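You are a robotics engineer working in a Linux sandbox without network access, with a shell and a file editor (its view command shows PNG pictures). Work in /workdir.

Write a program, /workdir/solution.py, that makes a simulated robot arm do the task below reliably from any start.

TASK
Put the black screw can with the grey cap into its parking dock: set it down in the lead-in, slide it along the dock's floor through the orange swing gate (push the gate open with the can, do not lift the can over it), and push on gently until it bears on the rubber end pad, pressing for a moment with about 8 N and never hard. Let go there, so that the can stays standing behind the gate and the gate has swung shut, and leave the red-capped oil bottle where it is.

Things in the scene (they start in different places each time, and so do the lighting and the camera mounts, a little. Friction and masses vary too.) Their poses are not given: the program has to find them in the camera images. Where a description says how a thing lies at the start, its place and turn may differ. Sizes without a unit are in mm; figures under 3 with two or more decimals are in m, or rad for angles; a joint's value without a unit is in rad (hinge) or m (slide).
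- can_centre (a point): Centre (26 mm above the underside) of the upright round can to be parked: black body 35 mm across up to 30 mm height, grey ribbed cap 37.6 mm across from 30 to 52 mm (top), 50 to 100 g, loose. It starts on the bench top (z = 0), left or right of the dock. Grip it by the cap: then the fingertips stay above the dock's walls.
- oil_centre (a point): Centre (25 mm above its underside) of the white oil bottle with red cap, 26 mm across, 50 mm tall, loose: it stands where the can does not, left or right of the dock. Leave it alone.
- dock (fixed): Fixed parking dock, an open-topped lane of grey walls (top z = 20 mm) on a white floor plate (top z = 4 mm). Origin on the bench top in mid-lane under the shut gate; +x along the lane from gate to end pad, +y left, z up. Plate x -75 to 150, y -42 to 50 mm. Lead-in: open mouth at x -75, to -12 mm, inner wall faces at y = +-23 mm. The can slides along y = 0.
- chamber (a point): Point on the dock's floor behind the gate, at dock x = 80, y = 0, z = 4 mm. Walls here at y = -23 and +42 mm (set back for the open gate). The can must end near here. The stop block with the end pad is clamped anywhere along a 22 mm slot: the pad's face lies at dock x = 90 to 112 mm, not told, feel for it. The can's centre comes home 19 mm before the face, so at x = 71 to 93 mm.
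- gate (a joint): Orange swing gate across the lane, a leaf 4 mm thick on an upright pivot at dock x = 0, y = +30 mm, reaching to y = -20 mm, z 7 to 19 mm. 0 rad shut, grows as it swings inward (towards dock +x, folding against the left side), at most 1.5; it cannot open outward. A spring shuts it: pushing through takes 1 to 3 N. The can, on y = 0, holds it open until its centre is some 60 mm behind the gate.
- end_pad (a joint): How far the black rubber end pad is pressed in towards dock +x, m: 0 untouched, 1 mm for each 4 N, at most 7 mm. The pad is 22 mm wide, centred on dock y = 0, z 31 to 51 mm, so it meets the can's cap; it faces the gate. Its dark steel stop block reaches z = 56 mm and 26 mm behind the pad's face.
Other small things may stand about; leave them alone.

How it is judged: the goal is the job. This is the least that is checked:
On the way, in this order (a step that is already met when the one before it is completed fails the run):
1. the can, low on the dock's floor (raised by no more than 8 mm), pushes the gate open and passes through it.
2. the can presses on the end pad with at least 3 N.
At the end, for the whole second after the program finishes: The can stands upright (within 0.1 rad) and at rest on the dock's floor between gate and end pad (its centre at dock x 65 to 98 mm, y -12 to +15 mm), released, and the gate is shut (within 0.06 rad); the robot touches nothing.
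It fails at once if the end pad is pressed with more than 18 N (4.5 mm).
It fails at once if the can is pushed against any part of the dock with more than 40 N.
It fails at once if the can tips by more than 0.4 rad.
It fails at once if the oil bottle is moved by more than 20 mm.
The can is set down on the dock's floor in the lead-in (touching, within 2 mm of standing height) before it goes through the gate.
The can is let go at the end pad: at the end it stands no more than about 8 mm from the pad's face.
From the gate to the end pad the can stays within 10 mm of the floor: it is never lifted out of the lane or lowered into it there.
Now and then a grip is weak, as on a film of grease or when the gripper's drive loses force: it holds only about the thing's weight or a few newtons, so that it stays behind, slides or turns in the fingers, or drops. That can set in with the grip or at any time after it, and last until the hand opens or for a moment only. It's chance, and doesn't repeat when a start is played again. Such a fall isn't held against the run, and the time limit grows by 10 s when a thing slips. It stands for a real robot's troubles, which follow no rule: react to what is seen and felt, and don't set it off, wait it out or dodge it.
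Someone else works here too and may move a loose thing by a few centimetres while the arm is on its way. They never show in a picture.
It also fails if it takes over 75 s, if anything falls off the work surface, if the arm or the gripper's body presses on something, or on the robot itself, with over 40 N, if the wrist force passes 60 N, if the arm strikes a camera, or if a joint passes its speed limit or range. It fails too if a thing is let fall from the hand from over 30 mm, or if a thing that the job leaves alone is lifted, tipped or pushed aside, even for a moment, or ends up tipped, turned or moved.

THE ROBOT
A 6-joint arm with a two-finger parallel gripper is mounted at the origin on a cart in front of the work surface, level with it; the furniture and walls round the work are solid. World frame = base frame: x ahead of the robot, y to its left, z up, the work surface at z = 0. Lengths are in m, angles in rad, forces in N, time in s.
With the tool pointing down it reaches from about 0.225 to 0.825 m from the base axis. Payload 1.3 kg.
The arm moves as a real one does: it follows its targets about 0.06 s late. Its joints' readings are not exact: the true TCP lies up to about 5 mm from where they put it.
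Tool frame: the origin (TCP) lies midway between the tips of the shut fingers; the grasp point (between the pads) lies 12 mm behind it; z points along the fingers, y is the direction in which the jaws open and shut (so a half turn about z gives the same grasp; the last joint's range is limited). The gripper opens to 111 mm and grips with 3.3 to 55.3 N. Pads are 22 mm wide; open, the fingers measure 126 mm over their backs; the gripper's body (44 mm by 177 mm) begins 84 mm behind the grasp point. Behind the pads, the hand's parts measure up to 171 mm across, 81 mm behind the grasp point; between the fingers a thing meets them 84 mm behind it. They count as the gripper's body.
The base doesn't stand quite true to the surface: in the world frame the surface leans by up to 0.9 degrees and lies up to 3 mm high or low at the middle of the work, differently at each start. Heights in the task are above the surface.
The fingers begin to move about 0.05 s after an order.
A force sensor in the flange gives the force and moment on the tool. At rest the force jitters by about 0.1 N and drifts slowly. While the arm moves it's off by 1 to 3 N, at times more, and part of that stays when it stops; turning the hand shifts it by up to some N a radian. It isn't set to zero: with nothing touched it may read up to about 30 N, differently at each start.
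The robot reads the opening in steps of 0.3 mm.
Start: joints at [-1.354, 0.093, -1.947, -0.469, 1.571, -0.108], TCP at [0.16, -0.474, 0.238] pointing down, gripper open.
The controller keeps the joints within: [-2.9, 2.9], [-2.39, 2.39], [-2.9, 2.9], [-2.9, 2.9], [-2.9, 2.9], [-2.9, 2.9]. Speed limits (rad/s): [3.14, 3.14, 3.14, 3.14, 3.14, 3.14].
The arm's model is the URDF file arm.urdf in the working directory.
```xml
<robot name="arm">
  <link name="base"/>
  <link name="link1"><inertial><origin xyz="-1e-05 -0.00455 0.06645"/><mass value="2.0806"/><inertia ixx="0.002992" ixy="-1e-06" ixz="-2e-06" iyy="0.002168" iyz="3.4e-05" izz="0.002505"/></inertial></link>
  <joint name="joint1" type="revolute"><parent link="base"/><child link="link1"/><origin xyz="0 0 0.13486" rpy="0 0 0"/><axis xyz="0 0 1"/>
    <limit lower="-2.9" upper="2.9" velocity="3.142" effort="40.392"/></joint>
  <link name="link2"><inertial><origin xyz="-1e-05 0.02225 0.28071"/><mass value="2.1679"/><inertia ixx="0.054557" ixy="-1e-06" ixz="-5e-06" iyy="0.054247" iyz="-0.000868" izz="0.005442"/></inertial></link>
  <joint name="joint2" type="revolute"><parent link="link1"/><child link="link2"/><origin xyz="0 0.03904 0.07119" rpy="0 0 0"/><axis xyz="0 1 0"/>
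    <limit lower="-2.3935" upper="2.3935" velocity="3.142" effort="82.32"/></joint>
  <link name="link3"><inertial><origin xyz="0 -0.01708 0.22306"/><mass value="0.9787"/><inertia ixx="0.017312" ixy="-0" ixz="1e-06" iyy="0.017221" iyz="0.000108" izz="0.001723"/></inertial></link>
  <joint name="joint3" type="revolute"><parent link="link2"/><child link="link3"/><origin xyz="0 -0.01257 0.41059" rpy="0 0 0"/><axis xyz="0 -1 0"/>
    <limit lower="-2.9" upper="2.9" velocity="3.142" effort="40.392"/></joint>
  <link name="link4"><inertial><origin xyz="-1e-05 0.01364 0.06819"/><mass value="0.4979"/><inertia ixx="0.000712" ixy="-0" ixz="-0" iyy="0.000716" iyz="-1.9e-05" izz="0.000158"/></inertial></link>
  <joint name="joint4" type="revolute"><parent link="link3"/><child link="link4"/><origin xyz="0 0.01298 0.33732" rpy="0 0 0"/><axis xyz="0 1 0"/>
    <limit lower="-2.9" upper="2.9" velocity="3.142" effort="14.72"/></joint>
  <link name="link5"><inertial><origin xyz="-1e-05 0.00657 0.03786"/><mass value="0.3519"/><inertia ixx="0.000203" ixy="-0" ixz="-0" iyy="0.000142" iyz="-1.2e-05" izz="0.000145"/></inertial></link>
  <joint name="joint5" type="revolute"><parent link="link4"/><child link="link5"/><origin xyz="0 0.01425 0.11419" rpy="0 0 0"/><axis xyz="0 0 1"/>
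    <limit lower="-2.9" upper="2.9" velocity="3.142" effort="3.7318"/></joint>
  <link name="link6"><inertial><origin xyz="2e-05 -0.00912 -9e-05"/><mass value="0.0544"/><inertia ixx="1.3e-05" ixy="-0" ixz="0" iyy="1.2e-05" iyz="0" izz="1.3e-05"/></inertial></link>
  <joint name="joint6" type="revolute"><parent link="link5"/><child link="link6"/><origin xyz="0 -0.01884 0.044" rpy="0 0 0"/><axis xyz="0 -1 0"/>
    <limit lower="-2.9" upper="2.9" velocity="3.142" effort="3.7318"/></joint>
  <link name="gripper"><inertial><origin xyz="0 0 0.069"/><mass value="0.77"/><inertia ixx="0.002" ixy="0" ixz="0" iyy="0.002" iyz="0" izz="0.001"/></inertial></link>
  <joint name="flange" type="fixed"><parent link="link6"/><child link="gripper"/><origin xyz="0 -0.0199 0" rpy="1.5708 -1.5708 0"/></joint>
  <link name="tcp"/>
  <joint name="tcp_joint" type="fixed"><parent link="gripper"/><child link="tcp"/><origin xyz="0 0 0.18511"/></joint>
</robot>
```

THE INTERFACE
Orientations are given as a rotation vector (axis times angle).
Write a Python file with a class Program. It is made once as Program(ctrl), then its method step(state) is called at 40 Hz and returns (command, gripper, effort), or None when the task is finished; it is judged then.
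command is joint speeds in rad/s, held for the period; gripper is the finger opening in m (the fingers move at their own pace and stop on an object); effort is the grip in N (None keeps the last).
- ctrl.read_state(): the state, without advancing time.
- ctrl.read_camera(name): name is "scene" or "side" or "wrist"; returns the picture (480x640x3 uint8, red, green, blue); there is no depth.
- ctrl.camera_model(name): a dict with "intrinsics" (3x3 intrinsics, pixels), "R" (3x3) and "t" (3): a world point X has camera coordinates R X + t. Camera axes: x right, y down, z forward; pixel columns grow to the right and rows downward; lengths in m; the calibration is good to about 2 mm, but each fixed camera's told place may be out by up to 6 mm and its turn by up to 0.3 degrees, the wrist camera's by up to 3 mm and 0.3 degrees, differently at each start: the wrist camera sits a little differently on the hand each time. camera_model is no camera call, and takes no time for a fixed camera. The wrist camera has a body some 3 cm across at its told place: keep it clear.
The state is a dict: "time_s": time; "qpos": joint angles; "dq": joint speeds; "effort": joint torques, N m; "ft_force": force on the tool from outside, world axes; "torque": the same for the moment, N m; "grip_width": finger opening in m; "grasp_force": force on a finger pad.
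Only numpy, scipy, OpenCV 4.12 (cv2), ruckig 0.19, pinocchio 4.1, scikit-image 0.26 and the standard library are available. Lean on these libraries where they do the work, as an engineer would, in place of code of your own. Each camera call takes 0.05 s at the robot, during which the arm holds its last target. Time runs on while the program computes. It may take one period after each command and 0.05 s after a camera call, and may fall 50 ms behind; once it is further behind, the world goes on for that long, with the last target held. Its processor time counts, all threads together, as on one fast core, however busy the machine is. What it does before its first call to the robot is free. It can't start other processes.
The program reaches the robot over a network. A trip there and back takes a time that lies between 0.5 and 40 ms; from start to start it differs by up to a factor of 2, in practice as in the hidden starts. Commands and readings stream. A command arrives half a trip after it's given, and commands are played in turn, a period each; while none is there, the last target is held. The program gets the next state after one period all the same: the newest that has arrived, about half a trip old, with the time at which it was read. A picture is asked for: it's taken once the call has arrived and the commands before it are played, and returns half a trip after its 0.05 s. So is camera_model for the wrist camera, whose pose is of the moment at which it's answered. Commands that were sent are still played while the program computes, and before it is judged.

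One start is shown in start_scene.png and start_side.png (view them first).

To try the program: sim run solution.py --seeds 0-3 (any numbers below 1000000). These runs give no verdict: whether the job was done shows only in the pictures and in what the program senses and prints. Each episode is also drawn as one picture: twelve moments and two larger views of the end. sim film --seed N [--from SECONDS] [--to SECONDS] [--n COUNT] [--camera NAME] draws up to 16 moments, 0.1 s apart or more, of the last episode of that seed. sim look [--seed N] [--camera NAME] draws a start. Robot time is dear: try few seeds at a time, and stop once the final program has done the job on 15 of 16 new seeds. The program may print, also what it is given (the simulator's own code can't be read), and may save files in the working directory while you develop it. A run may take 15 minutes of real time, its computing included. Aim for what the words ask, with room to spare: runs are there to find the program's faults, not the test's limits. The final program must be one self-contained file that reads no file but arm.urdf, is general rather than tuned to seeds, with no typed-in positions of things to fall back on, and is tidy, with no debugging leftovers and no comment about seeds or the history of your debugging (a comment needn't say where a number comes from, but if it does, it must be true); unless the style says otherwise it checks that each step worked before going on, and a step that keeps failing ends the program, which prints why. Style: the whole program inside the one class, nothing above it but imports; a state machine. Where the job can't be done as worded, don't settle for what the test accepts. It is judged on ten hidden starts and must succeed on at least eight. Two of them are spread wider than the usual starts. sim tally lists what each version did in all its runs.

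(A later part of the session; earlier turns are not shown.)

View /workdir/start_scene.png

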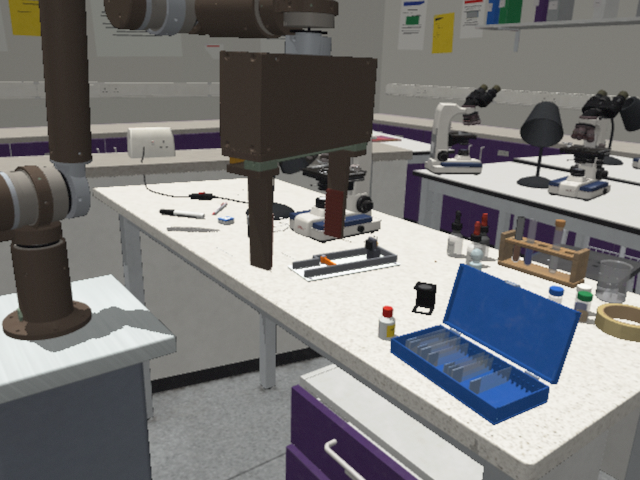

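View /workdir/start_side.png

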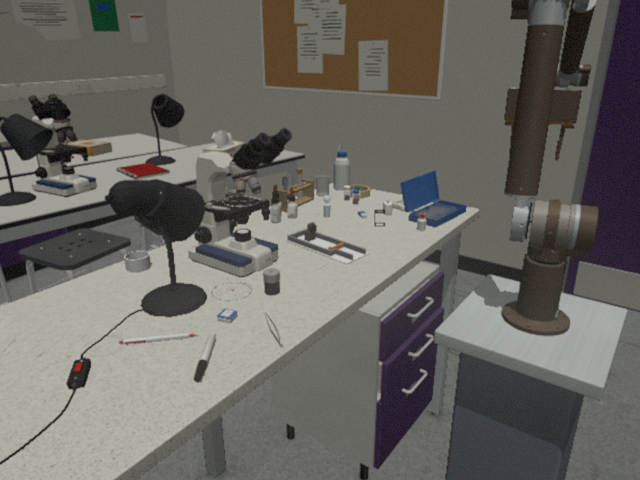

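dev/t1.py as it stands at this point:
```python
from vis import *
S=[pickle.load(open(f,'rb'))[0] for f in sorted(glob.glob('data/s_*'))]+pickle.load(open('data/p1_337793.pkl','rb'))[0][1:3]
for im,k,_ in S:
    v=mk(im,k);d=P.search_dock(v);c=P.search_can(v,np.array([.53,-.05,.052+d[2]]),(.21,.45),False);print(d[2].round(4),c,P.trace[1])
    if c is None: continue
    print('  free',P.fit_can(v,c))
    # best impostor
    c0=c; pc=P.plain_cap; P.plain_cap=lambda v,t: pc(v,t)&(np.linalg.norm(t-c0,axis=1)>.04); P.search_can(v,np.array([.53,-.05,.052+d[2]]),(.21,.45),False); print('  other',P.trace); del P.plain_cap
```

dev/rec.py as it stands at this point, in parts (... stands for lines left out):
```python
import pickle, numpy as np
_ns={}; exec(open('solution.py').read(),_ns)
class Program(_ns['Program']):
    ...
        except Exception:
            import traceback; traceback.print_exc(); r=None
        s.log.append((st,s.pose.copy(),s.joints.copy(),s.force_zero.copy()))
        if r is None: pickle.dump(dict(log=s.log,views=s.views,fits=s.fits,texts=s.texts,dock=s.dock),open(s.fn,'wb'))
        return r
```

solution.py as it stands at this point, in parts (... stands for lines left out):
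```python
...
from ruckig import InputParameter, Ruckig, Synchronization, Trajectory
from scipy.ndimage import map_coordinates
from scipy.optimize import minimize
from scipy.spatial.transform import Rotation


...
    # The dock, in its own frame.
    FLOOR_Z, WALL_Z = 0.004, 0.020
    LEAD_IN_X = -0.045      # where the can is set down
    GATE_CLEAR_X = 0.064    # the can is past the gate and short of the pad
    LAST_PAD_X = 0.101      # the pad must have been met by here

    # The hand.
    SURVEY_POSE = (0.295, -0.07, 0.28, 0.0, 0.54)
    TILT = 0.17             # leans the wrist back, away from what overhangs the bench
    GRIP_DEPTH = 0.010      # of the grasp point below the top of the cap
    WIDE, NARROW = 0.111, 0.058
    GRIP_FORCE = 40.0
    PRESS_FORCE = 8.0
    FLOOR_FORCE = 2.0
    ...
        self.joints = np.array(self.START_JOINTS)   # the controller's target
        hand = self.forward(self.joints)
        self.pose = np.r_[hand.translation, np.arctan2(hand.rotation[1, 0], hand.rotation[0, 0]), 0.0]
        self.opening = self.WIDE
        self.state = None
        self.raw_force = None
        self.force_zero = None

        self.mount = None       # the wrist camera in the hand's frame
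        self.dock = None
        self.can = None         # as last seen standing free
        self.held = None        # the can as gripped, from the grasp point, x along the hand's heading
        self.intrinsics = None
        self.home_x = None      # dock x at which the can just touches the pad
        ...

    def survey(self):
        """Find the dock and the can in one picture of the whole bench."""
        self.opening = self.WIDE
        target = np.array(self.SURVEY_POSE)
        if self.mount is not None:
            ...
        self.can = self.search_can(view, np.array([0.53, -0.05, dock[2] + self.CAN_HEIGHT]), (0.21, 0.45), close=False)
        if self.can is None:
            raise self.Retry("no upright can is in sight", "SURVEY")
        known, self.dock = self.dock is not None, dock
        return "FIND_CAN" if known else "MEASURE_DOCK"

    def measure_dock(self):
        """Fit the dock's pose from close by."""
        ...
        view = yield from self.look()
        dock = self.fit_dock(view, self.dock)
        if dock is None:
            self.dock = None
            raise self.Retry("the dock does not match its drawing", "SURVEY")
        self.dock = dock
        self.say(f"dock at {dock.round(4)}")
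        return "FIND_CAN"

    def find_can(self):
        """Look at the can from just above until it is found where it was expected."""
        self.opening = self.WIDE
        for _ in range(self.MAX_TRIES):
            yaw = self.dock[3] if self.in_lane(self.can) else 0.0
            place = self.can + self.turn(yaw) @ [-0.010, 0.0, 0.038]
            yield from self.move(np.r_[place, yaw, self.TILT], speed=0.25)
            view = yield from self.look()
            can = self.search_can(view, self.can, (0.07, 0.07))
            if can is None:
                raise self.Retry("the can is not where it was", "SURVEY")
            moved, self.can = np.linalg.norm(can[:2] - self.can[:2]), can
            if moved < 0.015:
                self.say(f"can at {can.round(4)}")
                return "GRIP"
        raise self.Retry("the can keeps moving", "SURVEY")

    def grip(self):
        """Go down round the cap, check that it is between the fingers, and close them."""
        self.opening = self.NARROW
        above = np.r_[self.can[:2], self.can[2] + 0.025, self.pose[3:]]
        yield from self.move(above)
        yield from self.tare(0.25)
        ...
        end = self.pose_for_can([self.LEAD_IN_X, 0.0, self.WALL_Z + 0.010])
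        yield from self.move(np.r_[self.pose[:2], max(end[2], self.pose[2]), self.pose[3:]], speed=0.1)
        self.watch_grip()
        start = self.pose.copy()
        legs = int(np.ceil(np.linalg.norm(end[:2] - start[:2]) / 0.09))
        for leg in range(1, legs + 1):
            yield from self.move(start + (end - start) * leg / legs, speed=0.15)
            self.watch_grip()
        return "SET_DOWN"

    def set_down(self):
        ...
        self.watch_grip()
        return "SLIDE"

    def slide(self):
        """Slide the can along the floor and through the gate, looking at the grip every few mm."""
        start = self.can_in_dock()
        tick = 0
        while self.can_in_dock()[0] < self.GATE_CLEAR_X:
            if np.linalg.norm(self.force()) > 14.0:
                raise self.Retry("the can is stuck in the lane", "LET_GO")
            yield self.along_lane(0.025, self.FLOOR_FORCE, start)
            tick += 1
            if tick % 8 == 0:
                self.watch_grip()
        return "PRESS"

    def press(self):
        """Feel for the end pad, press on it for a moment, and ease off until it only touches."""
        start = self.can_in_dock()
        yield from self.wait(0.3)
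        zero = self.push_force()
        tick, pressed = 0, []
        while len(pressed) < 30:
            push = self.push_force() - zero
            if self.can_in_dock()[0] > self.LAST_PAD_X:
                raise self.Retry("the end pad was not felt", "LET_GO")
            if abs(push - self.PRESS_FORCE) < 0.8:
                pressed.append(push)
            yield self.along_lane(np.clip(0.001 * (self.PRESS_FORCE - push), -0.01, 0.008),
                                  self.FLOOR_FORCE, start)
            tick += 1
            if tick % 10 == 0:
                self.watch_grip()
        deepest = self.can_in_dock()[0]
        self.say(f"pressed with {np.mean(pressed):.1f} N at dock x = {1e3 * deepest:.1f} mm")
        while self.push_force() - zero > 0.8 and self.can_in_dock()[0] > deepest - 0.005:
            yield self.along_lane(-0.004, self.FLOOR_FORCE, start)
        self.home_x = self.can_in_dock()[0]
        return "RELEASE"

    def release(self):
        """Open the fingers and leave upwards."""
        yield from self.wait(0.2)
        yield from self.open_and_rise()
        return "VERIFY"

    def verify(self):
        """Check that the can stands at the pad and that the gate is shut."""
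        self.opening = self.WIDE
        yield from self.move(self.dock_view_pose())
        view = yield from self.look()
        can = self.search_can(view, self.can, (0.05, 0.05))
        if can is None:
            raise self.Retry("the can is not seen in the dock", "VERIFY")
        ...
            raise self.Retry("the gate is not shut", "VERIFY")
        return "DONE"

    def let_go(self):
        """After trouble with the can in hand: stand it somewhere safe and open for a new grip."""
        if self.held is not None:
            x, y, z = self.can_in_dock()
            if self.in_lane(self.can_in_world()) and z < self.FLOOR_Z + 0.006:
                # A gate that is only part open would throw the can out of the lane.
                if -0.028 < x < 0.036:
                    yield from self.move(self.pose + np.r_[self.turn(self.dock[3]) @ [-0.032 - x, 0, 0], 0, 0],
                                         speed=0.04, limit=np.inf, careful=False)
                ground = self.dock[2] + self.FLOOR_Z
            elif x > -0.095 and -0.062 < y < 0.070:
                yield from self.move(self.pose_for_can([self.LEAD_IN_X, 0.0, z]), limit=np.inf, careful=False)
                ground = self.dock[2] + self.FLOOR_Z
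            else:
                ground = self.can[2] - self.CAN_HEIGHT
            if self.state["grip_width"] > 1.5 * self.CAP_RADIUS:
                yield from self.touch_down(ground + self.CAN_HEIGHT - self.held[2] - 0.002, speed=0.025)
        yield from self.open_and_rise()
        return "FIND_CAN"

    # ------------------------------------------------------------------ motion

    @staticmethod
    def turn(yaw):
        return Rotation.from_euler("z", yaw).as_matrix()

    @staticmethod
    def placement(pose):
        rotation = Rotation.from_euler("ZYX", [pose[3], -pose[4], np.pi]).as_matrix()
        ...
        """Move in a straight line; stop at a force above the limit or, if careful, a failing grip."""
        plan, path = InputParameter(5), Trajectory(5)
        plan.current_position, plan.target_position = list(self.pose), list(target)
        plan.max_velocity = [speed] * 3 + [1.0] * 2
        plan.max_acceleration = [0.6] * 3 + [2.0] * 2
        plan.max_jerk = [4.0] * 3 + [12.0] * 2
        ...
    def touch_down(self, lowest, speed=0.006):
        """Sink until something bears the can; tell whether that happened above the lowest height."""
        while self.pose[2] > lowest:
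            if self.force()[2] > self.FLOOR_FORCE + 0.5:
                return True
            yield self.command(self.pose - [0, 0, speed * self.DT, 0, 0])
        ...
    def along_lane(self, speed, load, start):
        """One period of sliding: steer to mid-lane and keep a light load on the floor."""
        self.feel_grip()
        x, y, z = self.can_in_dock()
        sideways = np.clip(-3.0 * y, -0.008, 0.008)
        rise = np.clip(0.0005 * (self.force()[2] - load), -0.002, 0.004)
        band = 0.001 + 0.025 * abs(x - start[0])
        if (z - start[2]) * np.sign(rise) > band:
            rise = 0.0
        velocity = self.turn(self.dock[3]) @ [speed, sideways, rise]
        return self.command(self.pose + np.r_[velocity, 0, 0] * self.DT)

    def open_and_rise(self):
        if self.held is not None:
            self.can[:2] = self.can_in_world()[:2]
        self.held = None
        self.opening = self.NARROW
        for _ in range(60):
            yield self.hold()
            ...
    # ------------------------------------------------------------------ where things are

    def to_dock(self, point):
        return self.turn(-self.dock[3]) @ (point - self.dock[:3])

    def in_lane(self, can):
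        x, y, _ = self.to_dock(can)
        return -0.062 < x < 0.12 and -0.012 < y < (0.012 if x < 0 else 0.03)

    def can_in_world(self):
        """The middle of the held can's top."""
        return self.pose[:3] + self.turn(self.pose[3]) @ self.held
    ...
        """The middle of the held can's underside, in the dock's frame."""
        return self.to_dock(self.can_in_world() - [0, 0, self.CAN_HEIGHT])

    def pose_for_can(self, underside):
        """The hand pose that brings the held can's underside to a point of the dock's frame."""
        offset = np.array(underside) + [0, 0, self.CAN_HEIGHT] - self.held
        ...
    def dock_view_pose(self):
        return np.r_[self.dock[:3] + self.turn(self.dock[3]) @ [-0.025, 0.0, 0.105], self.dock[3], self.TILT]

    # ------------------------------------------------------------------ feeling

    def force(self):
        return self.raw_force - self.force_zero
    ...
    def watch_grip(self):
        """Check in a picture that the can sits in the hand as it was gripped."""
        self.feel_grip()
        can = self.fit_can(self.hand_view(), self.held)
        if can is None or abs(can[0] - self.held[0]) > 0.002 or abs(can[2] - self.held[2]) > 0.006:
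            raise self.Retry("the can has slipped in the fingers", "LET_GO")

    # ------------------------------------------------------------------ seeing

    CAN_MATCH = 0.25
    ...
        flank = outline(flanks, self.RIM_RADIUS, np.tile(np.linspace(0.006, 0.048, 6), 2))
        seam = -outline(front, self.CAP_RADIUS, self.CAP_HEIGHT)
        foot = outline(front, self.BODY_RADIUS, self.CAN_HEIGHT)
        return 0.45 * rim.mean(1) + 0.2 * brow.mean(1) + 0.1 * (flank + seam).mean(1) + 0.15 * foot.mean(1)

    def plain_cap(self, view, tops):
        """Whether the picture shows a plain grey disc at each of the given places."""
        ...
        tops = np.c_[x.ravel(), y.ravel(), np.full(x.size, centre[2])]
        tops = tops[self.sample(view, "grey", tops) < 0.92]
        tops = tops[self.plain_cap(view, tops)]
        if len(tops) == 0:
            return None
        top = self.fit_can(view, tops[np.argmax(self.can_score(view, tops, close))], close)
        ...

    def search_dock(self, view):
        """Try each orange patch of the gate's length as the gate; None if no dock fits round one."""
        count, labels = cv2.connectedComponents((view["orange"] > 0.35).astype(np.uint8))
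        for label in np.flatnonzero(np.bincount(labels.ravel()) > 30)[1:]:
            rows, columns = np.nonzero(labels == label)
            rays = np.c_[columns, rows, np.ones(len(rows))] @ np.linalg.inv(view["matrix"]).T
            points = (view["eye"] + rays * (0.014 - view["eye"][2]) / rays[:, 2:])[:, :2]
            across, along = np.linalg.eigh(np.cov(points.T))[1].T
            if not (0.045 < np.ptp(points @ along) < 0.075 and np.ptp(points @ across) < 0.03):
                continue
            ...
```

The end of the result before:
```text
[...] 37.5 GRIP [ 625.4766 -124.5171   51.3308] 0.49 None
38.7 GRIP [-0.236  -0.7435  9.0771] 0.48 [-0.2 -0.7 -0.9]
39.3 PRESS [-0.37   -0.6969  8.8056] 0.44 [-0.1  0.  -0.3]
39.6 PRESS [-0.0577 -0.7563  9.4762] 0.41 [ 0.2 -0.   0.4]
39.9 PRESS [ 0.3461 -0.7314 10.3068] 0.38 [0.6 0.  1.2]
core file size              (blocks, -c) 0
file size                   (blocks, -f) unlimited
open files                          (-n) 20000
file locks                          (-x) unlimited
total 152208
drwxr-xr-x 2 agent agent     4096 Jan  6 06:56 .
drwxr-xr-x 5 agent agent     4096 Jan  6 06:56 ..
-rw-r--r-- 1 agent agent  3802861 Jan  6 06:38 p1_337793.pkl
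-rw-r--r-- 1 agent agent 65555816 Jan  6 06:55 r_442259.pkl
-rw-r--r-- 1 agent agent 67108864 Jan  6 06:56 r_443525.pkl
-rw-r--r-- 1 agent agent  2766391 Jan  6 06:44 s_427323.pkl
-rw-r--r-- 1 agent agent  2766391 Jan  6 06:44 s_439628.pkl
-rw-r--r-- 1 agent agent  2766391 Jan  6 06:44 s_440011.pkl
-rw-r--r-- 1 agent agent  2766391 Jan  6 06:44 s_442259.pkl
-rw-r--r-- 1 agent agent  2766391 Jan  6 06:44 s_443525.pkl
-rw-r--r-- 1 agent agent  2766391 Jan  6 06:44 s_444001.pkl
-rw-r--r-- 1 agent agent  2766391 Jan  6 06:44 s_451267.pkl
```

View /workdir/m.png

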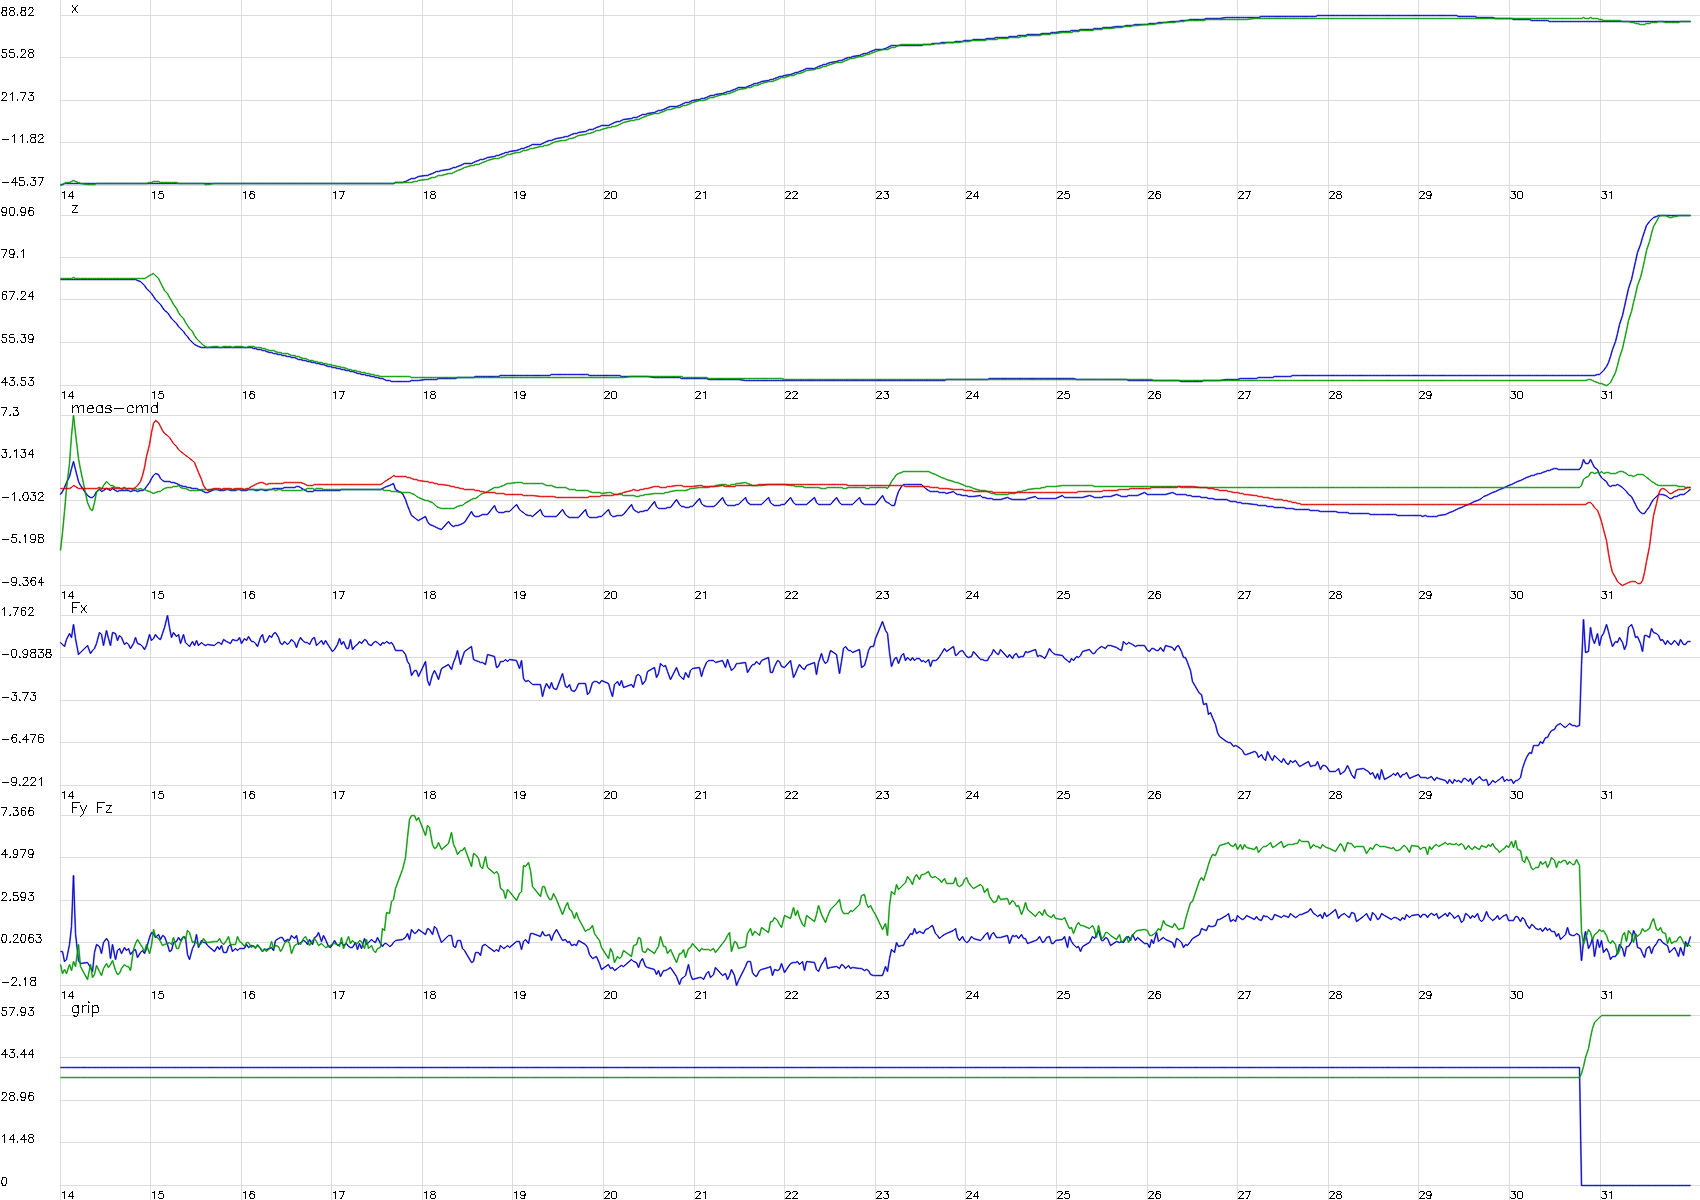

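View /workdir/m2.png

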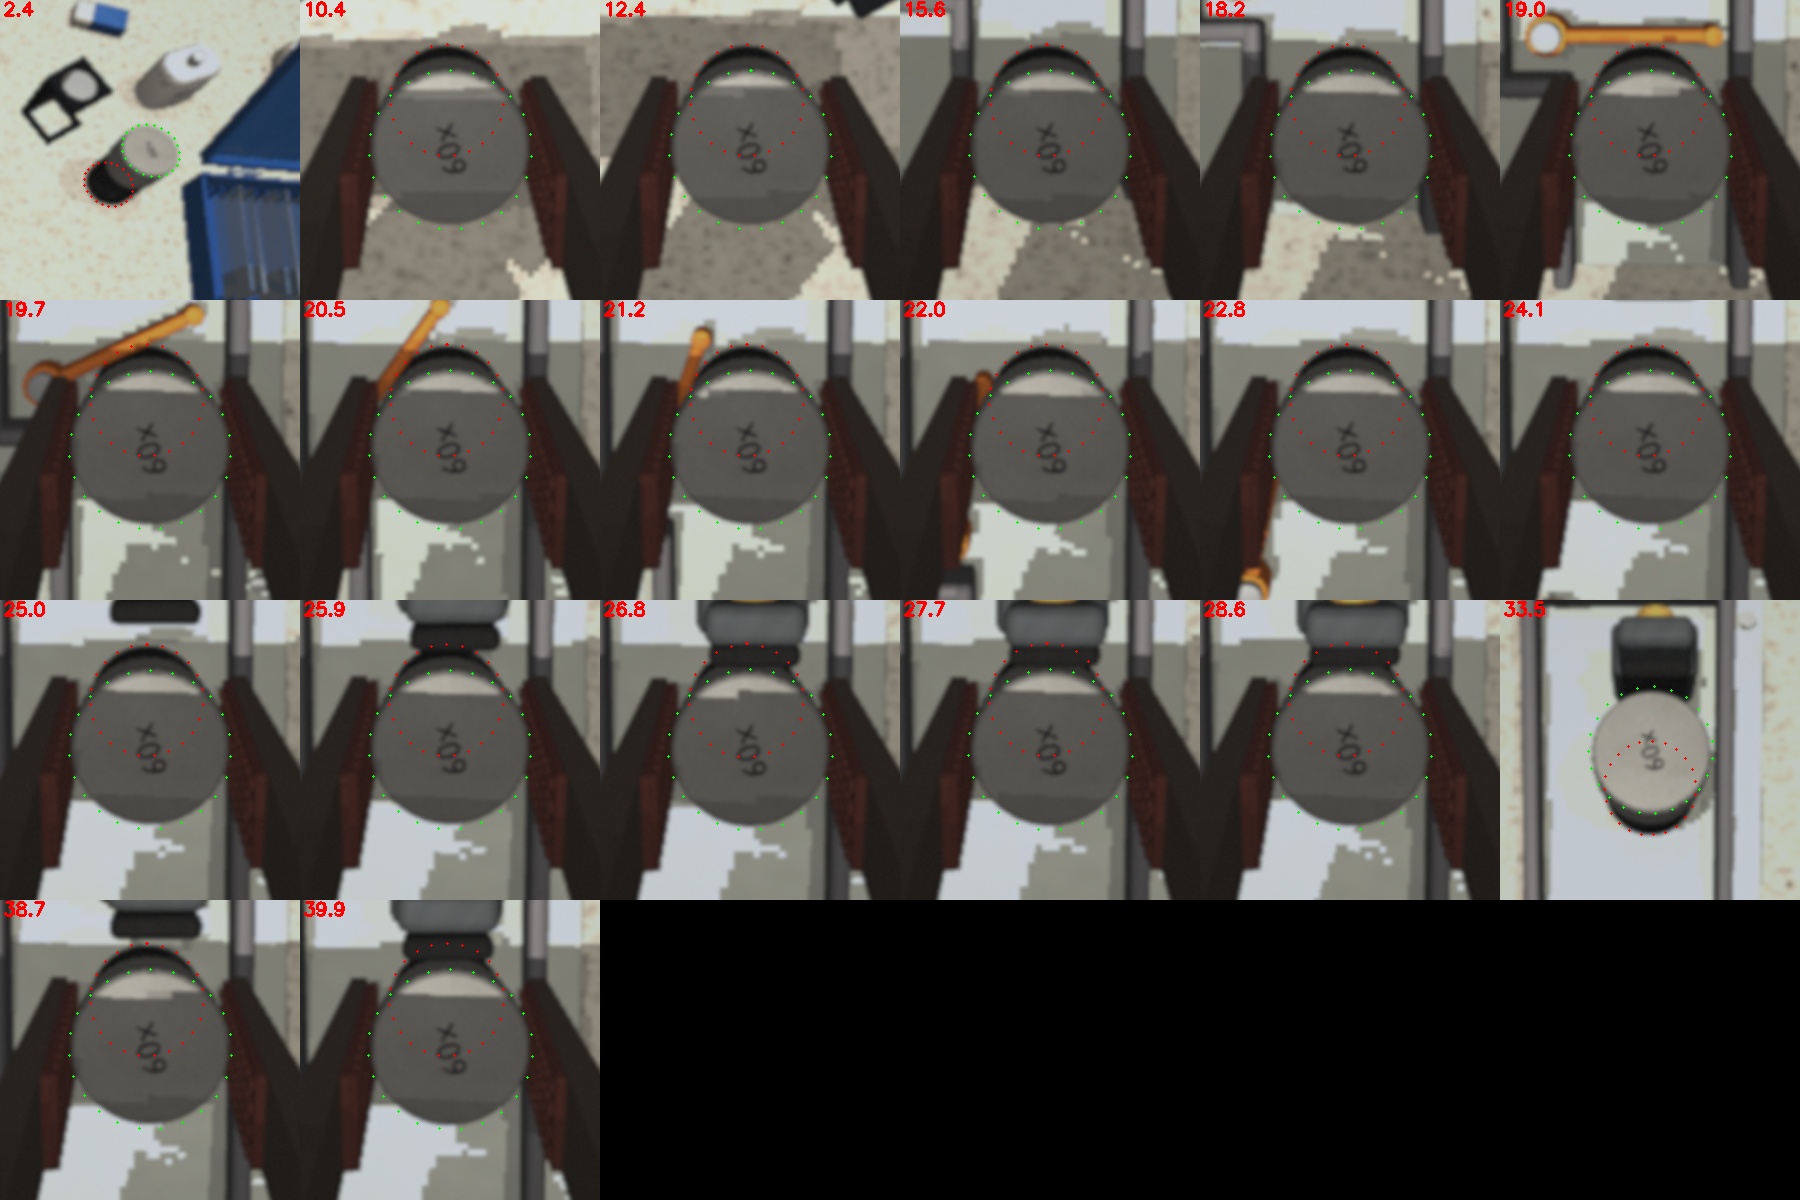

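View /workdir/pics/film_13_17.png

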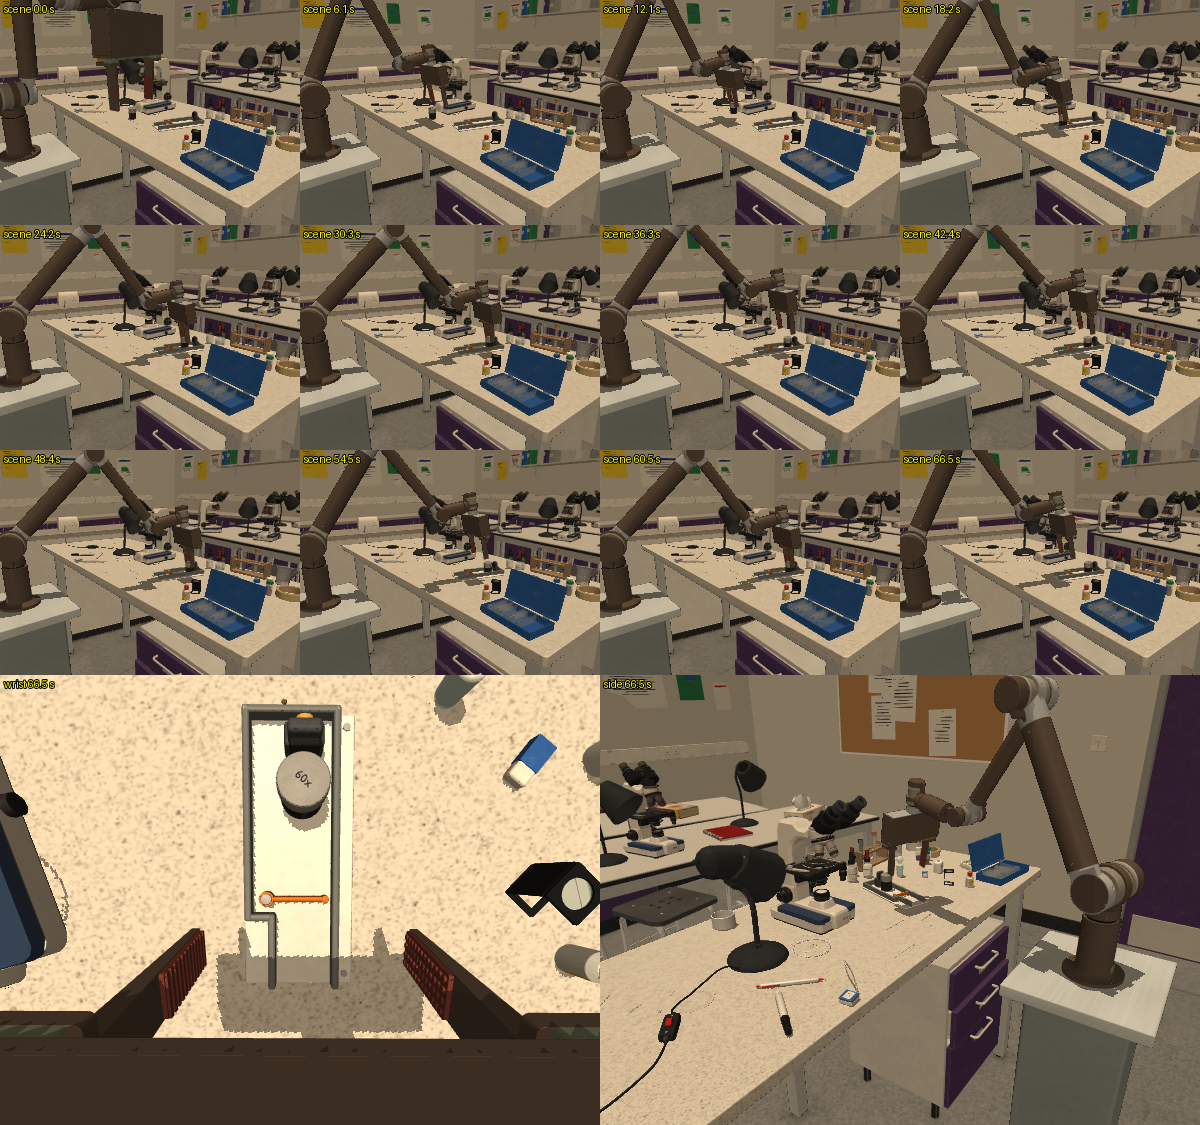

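```bash
cd /workdir; rm data/r_443525.pkl; python - <<'E'
s=open('solution.py').read()
def rep(a,b,n=1):
    global s
    assert s.count(a)>=1,a
    s=s.replace(a,b)
def block(a,b,new):
    global s
    i=s.index(a); j=s.index(b,i); s=s[:i]+new+s[j:]
rep("from scipy.spatial.transform","from scipy.spatial import cKDTree\nfrom scipy.spatial.transform")
rep("    WIDE, NARROW = 0.111, 0.058\n","    OPEN = 0.058\n")
rep("self.opening = self.WIDE\n        self.state","self.opening = self.OPEN\n        self.state")
rep("        self.opening = self.WIDE\n","")
rep("        self.opening = self.NARROW\n        above","        above")
rep("self.NARROW","self.OPEN")
rep("GATE_CLEAR_X = 0.064 ","GATE_CLEAR_X = 0.065 ")
rep("        self.dock = None\n        self.can = None","        self.dock = None\n        self.clutter = None     # where other things stand on the bench\n        self.can = None")
rep('''        known, self.dock = self.dock is not None, dock
''','''        known, self.dock = self.dock is not None, dock
        self.clutter = self.map_clutter(view)
''')
block("    def find_can","    def grip(",'''    def find_can(self):
        """Look at the can from just above; if it has gone, step back for a wider view."""
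        for _ in range(self.MAX_TRIES):
            yaw = self.dock[3] if self.in_lane(self.can) else 0.0
            for back, up, reach in ((0.005, 0.038, 0.04), (0.100, 0.070, 0.09)):
                place = self.can + self.turn(yaw) @ [-back, 0.0, up]
                yield from self.move(np.r_[place, yaw, self.TILT], speed=0.25)
                view = yield from self.look()
                can = self.search_can(view, self.can, (reach, reach))
                if can is not None:
                    break
            else:
                raise self.Retry("the can is not where it was", "SURVEY")
            self.can = can
            if np.linalg.norm(can[:2] - self.pose[:2]) < 0.02:
                self.say(f"can at {can.round(4)}")
                return "GRIP"
        raise self.Retry("the can keeps moving", "SURVEY")

''')
block("        start = self.pose.copy()\n        legs","        return \"SET_DOWN\"",'''        for stop in self.plan_route(self.pose, end):
            yield from self.move(stop, speed=0.15)
            self.watch_grip()
''')
block("    def slide(","    def release(",'''    def slide(self):
        """Slide the can along the floor and through the gate, looking at the grip every few mm."""
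        start = self.can_in_dock(sensed=True)
        for tick in range(1, 400):
            x = self.can_in_dock()[0]
            if x >= self.GATE_CLEAR_X:
                return "PRESS"
            if np.linalg.norm(self.force()[:2]) > 12.0:
                break
            yield self.along_lane(0.025 if x < self.GATE_CLEAR_X - 0.008 else 0.012, self.FLOOR_FORCE, start)
            if tick % 6 == 0:
                self.watch_grip()
        raise self.Retry("the can is stuck in the lane", "LET_GO")

    def press(self):
        """Feel for the end pad, press on it for a moment, and ease off until it only touches."""
        start = self.can_in_dock(sensed=True)
        load = 0.5 * self.FLOOR_FORCE
        readings = []
        for _ in range(16):
            yield self.along_lane(0.0, load, start)
            readings.append(self.push_force())
        zero = np.mean(readings[8:])

        pressed = []
        for tick in range(1, 500):
            push = self.push_force() - zero
            if abs(push - self.PRESS_FORCE) < 0.7:
                pressed.append(push)
            if len(pressed) == 30 or self.can_in_dock(sensed=True)[0] > self.LAST_PAD_X:
                break
            yield self.along_lane(np.clip(0.0015 * (self.PRESS_FORCE - push), -0.01, 0.008), load, start)
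            if tick % 10 == 0:
                self.watch_grip()
        if len(pressed) < 30:
            raise self.Retry("the end pad did not bear the push", "LET_GO")
        deepest = self.can_in_dock(sensed=True)[0]
        self.say(f"pressed with {np.mean(pressed):.1f} N at dock x = {1e3 * deepest:.1f} mm")
        self.home_x = deepest - self.PRESS_FORCE / self.PAD_STIFFNESS

        # Let go under load, the pad would throw the can back.
        for _ in range(160):
            push = self.push_force() - zero
            if push < 1.0 or self.can_in_dock(sensed=True)[0] < self.home_x - 0.001:
                return "RELEASE"
            yield self.along_lane(-np.clip(0.0015 * push, 0.003, 0.008), load, start)
        raise self.Retry("the push did not ease off", "LET_GO")

''')
rep("    LAST_PAD_X = 0.101 ","    PAD_STIFFNESS = 4000.0\n    LAST_PAD_X = 0.101 ")
block("    def let_go","    # ------------------------------------------------------------------ motion",'''    def let_go(self):
        """After trouble with the can in hand: stand it somewhere safe and open for a new grip."""
        if self.held is not None and self.state["grip_width"] > 1.5 * self.CAP_RADIUS:
            x, y, z = self.can_in_dock()
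            ground = None
            if self.in_lane(self.can_in_world()) and z < self.FLOOR_Z + 0.005:
                if -0.028 < x < 0.036:      # a part-open gate would throw the can out of the lane
                    x = -0.032
            elif x > -0.093 and abs(y) < 0.046:     # over the lane or its walls
                x, y, ground = self.LEAD_IN_X, 0.0, self.dock[2] + self.FLOOR_Z
            elif x > -0.093 and abs(y) < 0.072:     # over the edge of the plate
                y, ground = 0.072 * np.sign(y), self.dock[2]
            else:
                ground = self.can[2] - self.CAN_HEIGHT
            shift = self.turn(self.dock[3]) @ ([x, y, z] - self.can_in_dock())
            yield from self.move(self.pose + np.r_[shift, 0, 0], speed=0.06, limit=25.0, careful=False)
            if ground is not None:
                yield from self.touch_down(ground + self.CAN_HEIGHT - self.held[2] - 0.002, speed=0.025)
        yield from self.open_and_rise()
        return "FIND_CAN"

''')
rep("            if self.force()[2] > self.FLOOR_FORCE + 0.5:","            if self.force()[2] > self.FLOOR_FORCE:")
block("        x, y, z = self.can_in_dock()\n        sideways","        velocity =",'''        x, y, z = self.can_in_dock()
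        sideways = np.clip(-3.0 * y, -0.008, 0.008)
        rise = np.clip(0.0008 * (self.force()[2] - load), -0.002, 0.004)
        # A drifting force reading must not lead the can off the floor, which may slope a little.
        band = 0.0007 + 0.02 * abs(x - start[0])
        up = np.sign(rise)
        if (self.can_in_dock(sensed=True)[2] - start[2]) * up > band or (z - start[2]) * up > band + 0.003:
            rise = 0.0
''')
block("    def can_in_world","    def pose_for_can",'''    def can_in_world(self, sensed=False):
        """The middle of the held can's top, by the commanded pose or by the joints' readings."""
        hand = self.forward(np.array(self.state["qpos"])).translation if sensed else self.pose[:3]
        return hand + self.turn(self.pose[3]) @ self.held

    def can_in_dock(self, sensed=False):
        """The middle of the held can's underside, in the dock's frame."""
        return self.to_dock(self.can_in_world(sensed) - [0, 0, self.CAN_HEIGHT])

''')
rep("        return self.turn(-self.dock[3]) @ (point - self.dock[:3])","        return (point - self.dock[:3]) @ self.turn(self.dock[3])")
rep('''    # ------------------------------------------------------------------ feeling
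''','''    def plan_route(self, start, end):
        """Stops along a short way from start to end, with one corner if that keeps clear of other things."""
        span = np.linspace(-0.09, 0.09, 13)
        corners = start[:2] + np.array([[x, y] for x in span for y in span])
        cost = 0.01 * np.any(np.abs(corners - start[:2]) > 0.001, axis=1)
        for tip in (start[:2], end[:2]):
            gaps = self.clutter.query(np.linspace(corners, tip, 30))[0]
            cost += np.linalg.norm(corners - tip, axis=1) * (1 + 400 * np.maximum(0, 0.045 - gaps).mean(0))
        corner = np.r_[corners[np.argmin(cost)], start[2:]]
        length = np.linalg.norm(end[:2] - corner[:2])
        # Counted back from the end, so that no stop lies over the dock's walls.
        stops = [end + (corner - end) * left / length for left in np.arange(0, max(length - 0.03, 0.01), 0.085)]
        return [corner] + stops[::-1]

    # ------------------------------------------------------------------ feeling
''')
block("        can = self.fit_can(self.hand_view(), self.held)","    # ------------------------------------------------------------------ seeing",'''        view = self.hand_view()
        can = self.fit_can(view, self.held)
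        if can is None:
            raise self.Retry("the can is not seen in the hand", "LET_GO")
        sight = (self.held - view["eye"]) / np.linalg.norm(self.held - view["eye"])
        shift = can - self.held
        if np.linalg.norm(np.cross(shift, sight)) > 0.0012 or abs(shift @ sight) > 0.005:
            raise self.Retry("the can has slipped in the fingers", "LET_GO")

''')
rep('''        return 0.45 * rim.mean(1) + 0.2 * brow.mean(1) + 0.1 * (flank + seam).mean(1) + 0.15 * foot.mean(1)
''','''        pattern = np.abs(outline(bearing + np.arange(16) * np.pi / 8, 0.012, 0.0))
        return (0.45 * rim.mean(1) + 0.2 * brow.mean(1) + 0.1 * (flank + seam).mean(1) + 0.15 * foot.mean(1)
                - 0.4 * pattern.mean(1))
''')
block("        if len(tops) == 0:","    @staticmethod\n    def faces",'''        scores = self.can_score(view, tops, close)
        for _ in range(3):
            if len(tops) == 0:
                break
            start = tops[np.argmax(scores)]
            top = self.fit_can(view, start, close)
            if top is not None and abs(top[2] - centre[2]) < 0.02:
                return top
            others = np.linalg.norm(tops - start, axis=1) > 0.01
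            tops, scores = tops[others], scores[others]
        return None

    @staticmethod
    def unproject(view, rows, columns, height):
        rays = np.c_[columns, rows, np.ones(len(rows))] @ np.linalg.inv(view["matrix"]).T
        return view["eye"] + rays * (height - view["eye"][2]) / rays[:, 2:]

    def map_clutter(self, view):
        """Dark or coloured things other than the can and the dock, placed at the carrying height."""
        rows, columns = np.nonzero(((view["grey"] < 0.35) | (view["tint"] > 0.5))[::2, ::2])
        points = self.unproject(view, 2 * rows, 2 * columns, 0.04)
        x, y, _ = self.to_dock(points).T
        keep = (x < -0.10) | (x > 0.16) | (np.abs(y) > 0.07)
        for depth in np.linspace(0, self.CAN_HEIGHT, 5):
            seen = self.unproject(view, 2 * rows, 2 * columns, self.can[2] - depth)
            keep &= np.linalg.norm(seen[:, :2] - self.can[:2], axis=1) > 1.3 * self.CAP_RADIUS
        return cKDTree(points[keep, :2])

''')
block("            rows, columns = np.nonzero(labels == label)","            across, along",'''            points = self.unproject(view, *np.nonzero(labels == label), 0.014)[:, :2]
''')
rep("count, labels = cv2","_, labels = cv2")
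open('solution.py','w').write(s)
s=open('dev/rec.py').read()
rep("import pickle,","import cv2, pickle,")
rep("        if r is None: pickle","        if r is None: s.views=[(v[0],cv2.imencode('.jpg',v[1],[1,96])[1].ravel())+v[2:] for v in s.views]\n        if r is None: pickle")
open('dev/rec.py','w').write(s)
E
cat >> dev/t1.py <<'E'
    P.dock=d;P.can=c;P.clutter=P.map_clutter(v);P.held=np.array([0,0,.01]); e=P.pose_for_can([-.045,0,.03]); r=P.plan_route(np.r_[c[:2],e[2],0,.17],e)
    o=np.full((500,900,3),255,np.uint8); f=lambda p:(int(450-p[1]*1e3),int(750-p[0]*1e3))
    for p in P.clutter.data: cv2.circle(o,f(p),1,(0,0,0))
    cv2.polylines(o,[np.array([f(p) for p in [c]+r])],False,(255,0,0),2)
    for p in [c]+r: cv2.circle(o,f(p),19,(0,150,0))
    I.append(cv2.resize(o,None,fx=.7,fy=.7,interpolation=cv2.INTER_AREA))
tile(I,3)
E
sed -i '2i I=[]' dev/t1.py; python dev/t1.py | grep -v free
```

View /workdir/m.png

```text
-0.0031 [0.3907 0.1811 0.0489] 0.5572406053543091
  other (array([0.6572, 0.3279, 0.0489]), np.float64(0.2757209837436676))
0.0051 [ 0.4407 -0.3021  0.0571] 0.5077363848686218
  other (array([0.6565, 0.3303, 0.0571]), np.float64(0.27745434641838074))
-0.0013 [0.4306 0.1447 0.0507] 0.6081284284591675
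  other (array([0.6661, 0.3409, 0.0507]), np.float64(0.27373039722442627))
-0.0053 [ 0.4908 -0.3409  0.0467] 0.5946884751319885
  other (array([0.6615, 0.3347, 0.0467]), np.float64(0.28038108348846436))
0.0007 [0.5297 0.0998 0.0527] 0.5640246272087097
  other (array([0.6712, 0.3402, 0.0527]), np.float64(0.26408851146698))
0.0064 [0.4455 0.2732 0.0584] 0.4900621473789215
  other (array([0.6639, 0.3346, 0.0584]), np.float64(0.2719652056694031))
0.0009 [ 0.3765 -0.2762  0.0529] 0.5452607274055481
  other (array([0.6576, 0.3338, 0.0529]), np.float64(0.26737943291664124))
-0.0044 [ 0.3844 -0.3062  0.0476] 0.5553092360496521
  other (array([0.6677, 0.3376, 0.0476]), np.float64(0.28096798062324524))
-0.0018 None 0.131844624876976
```

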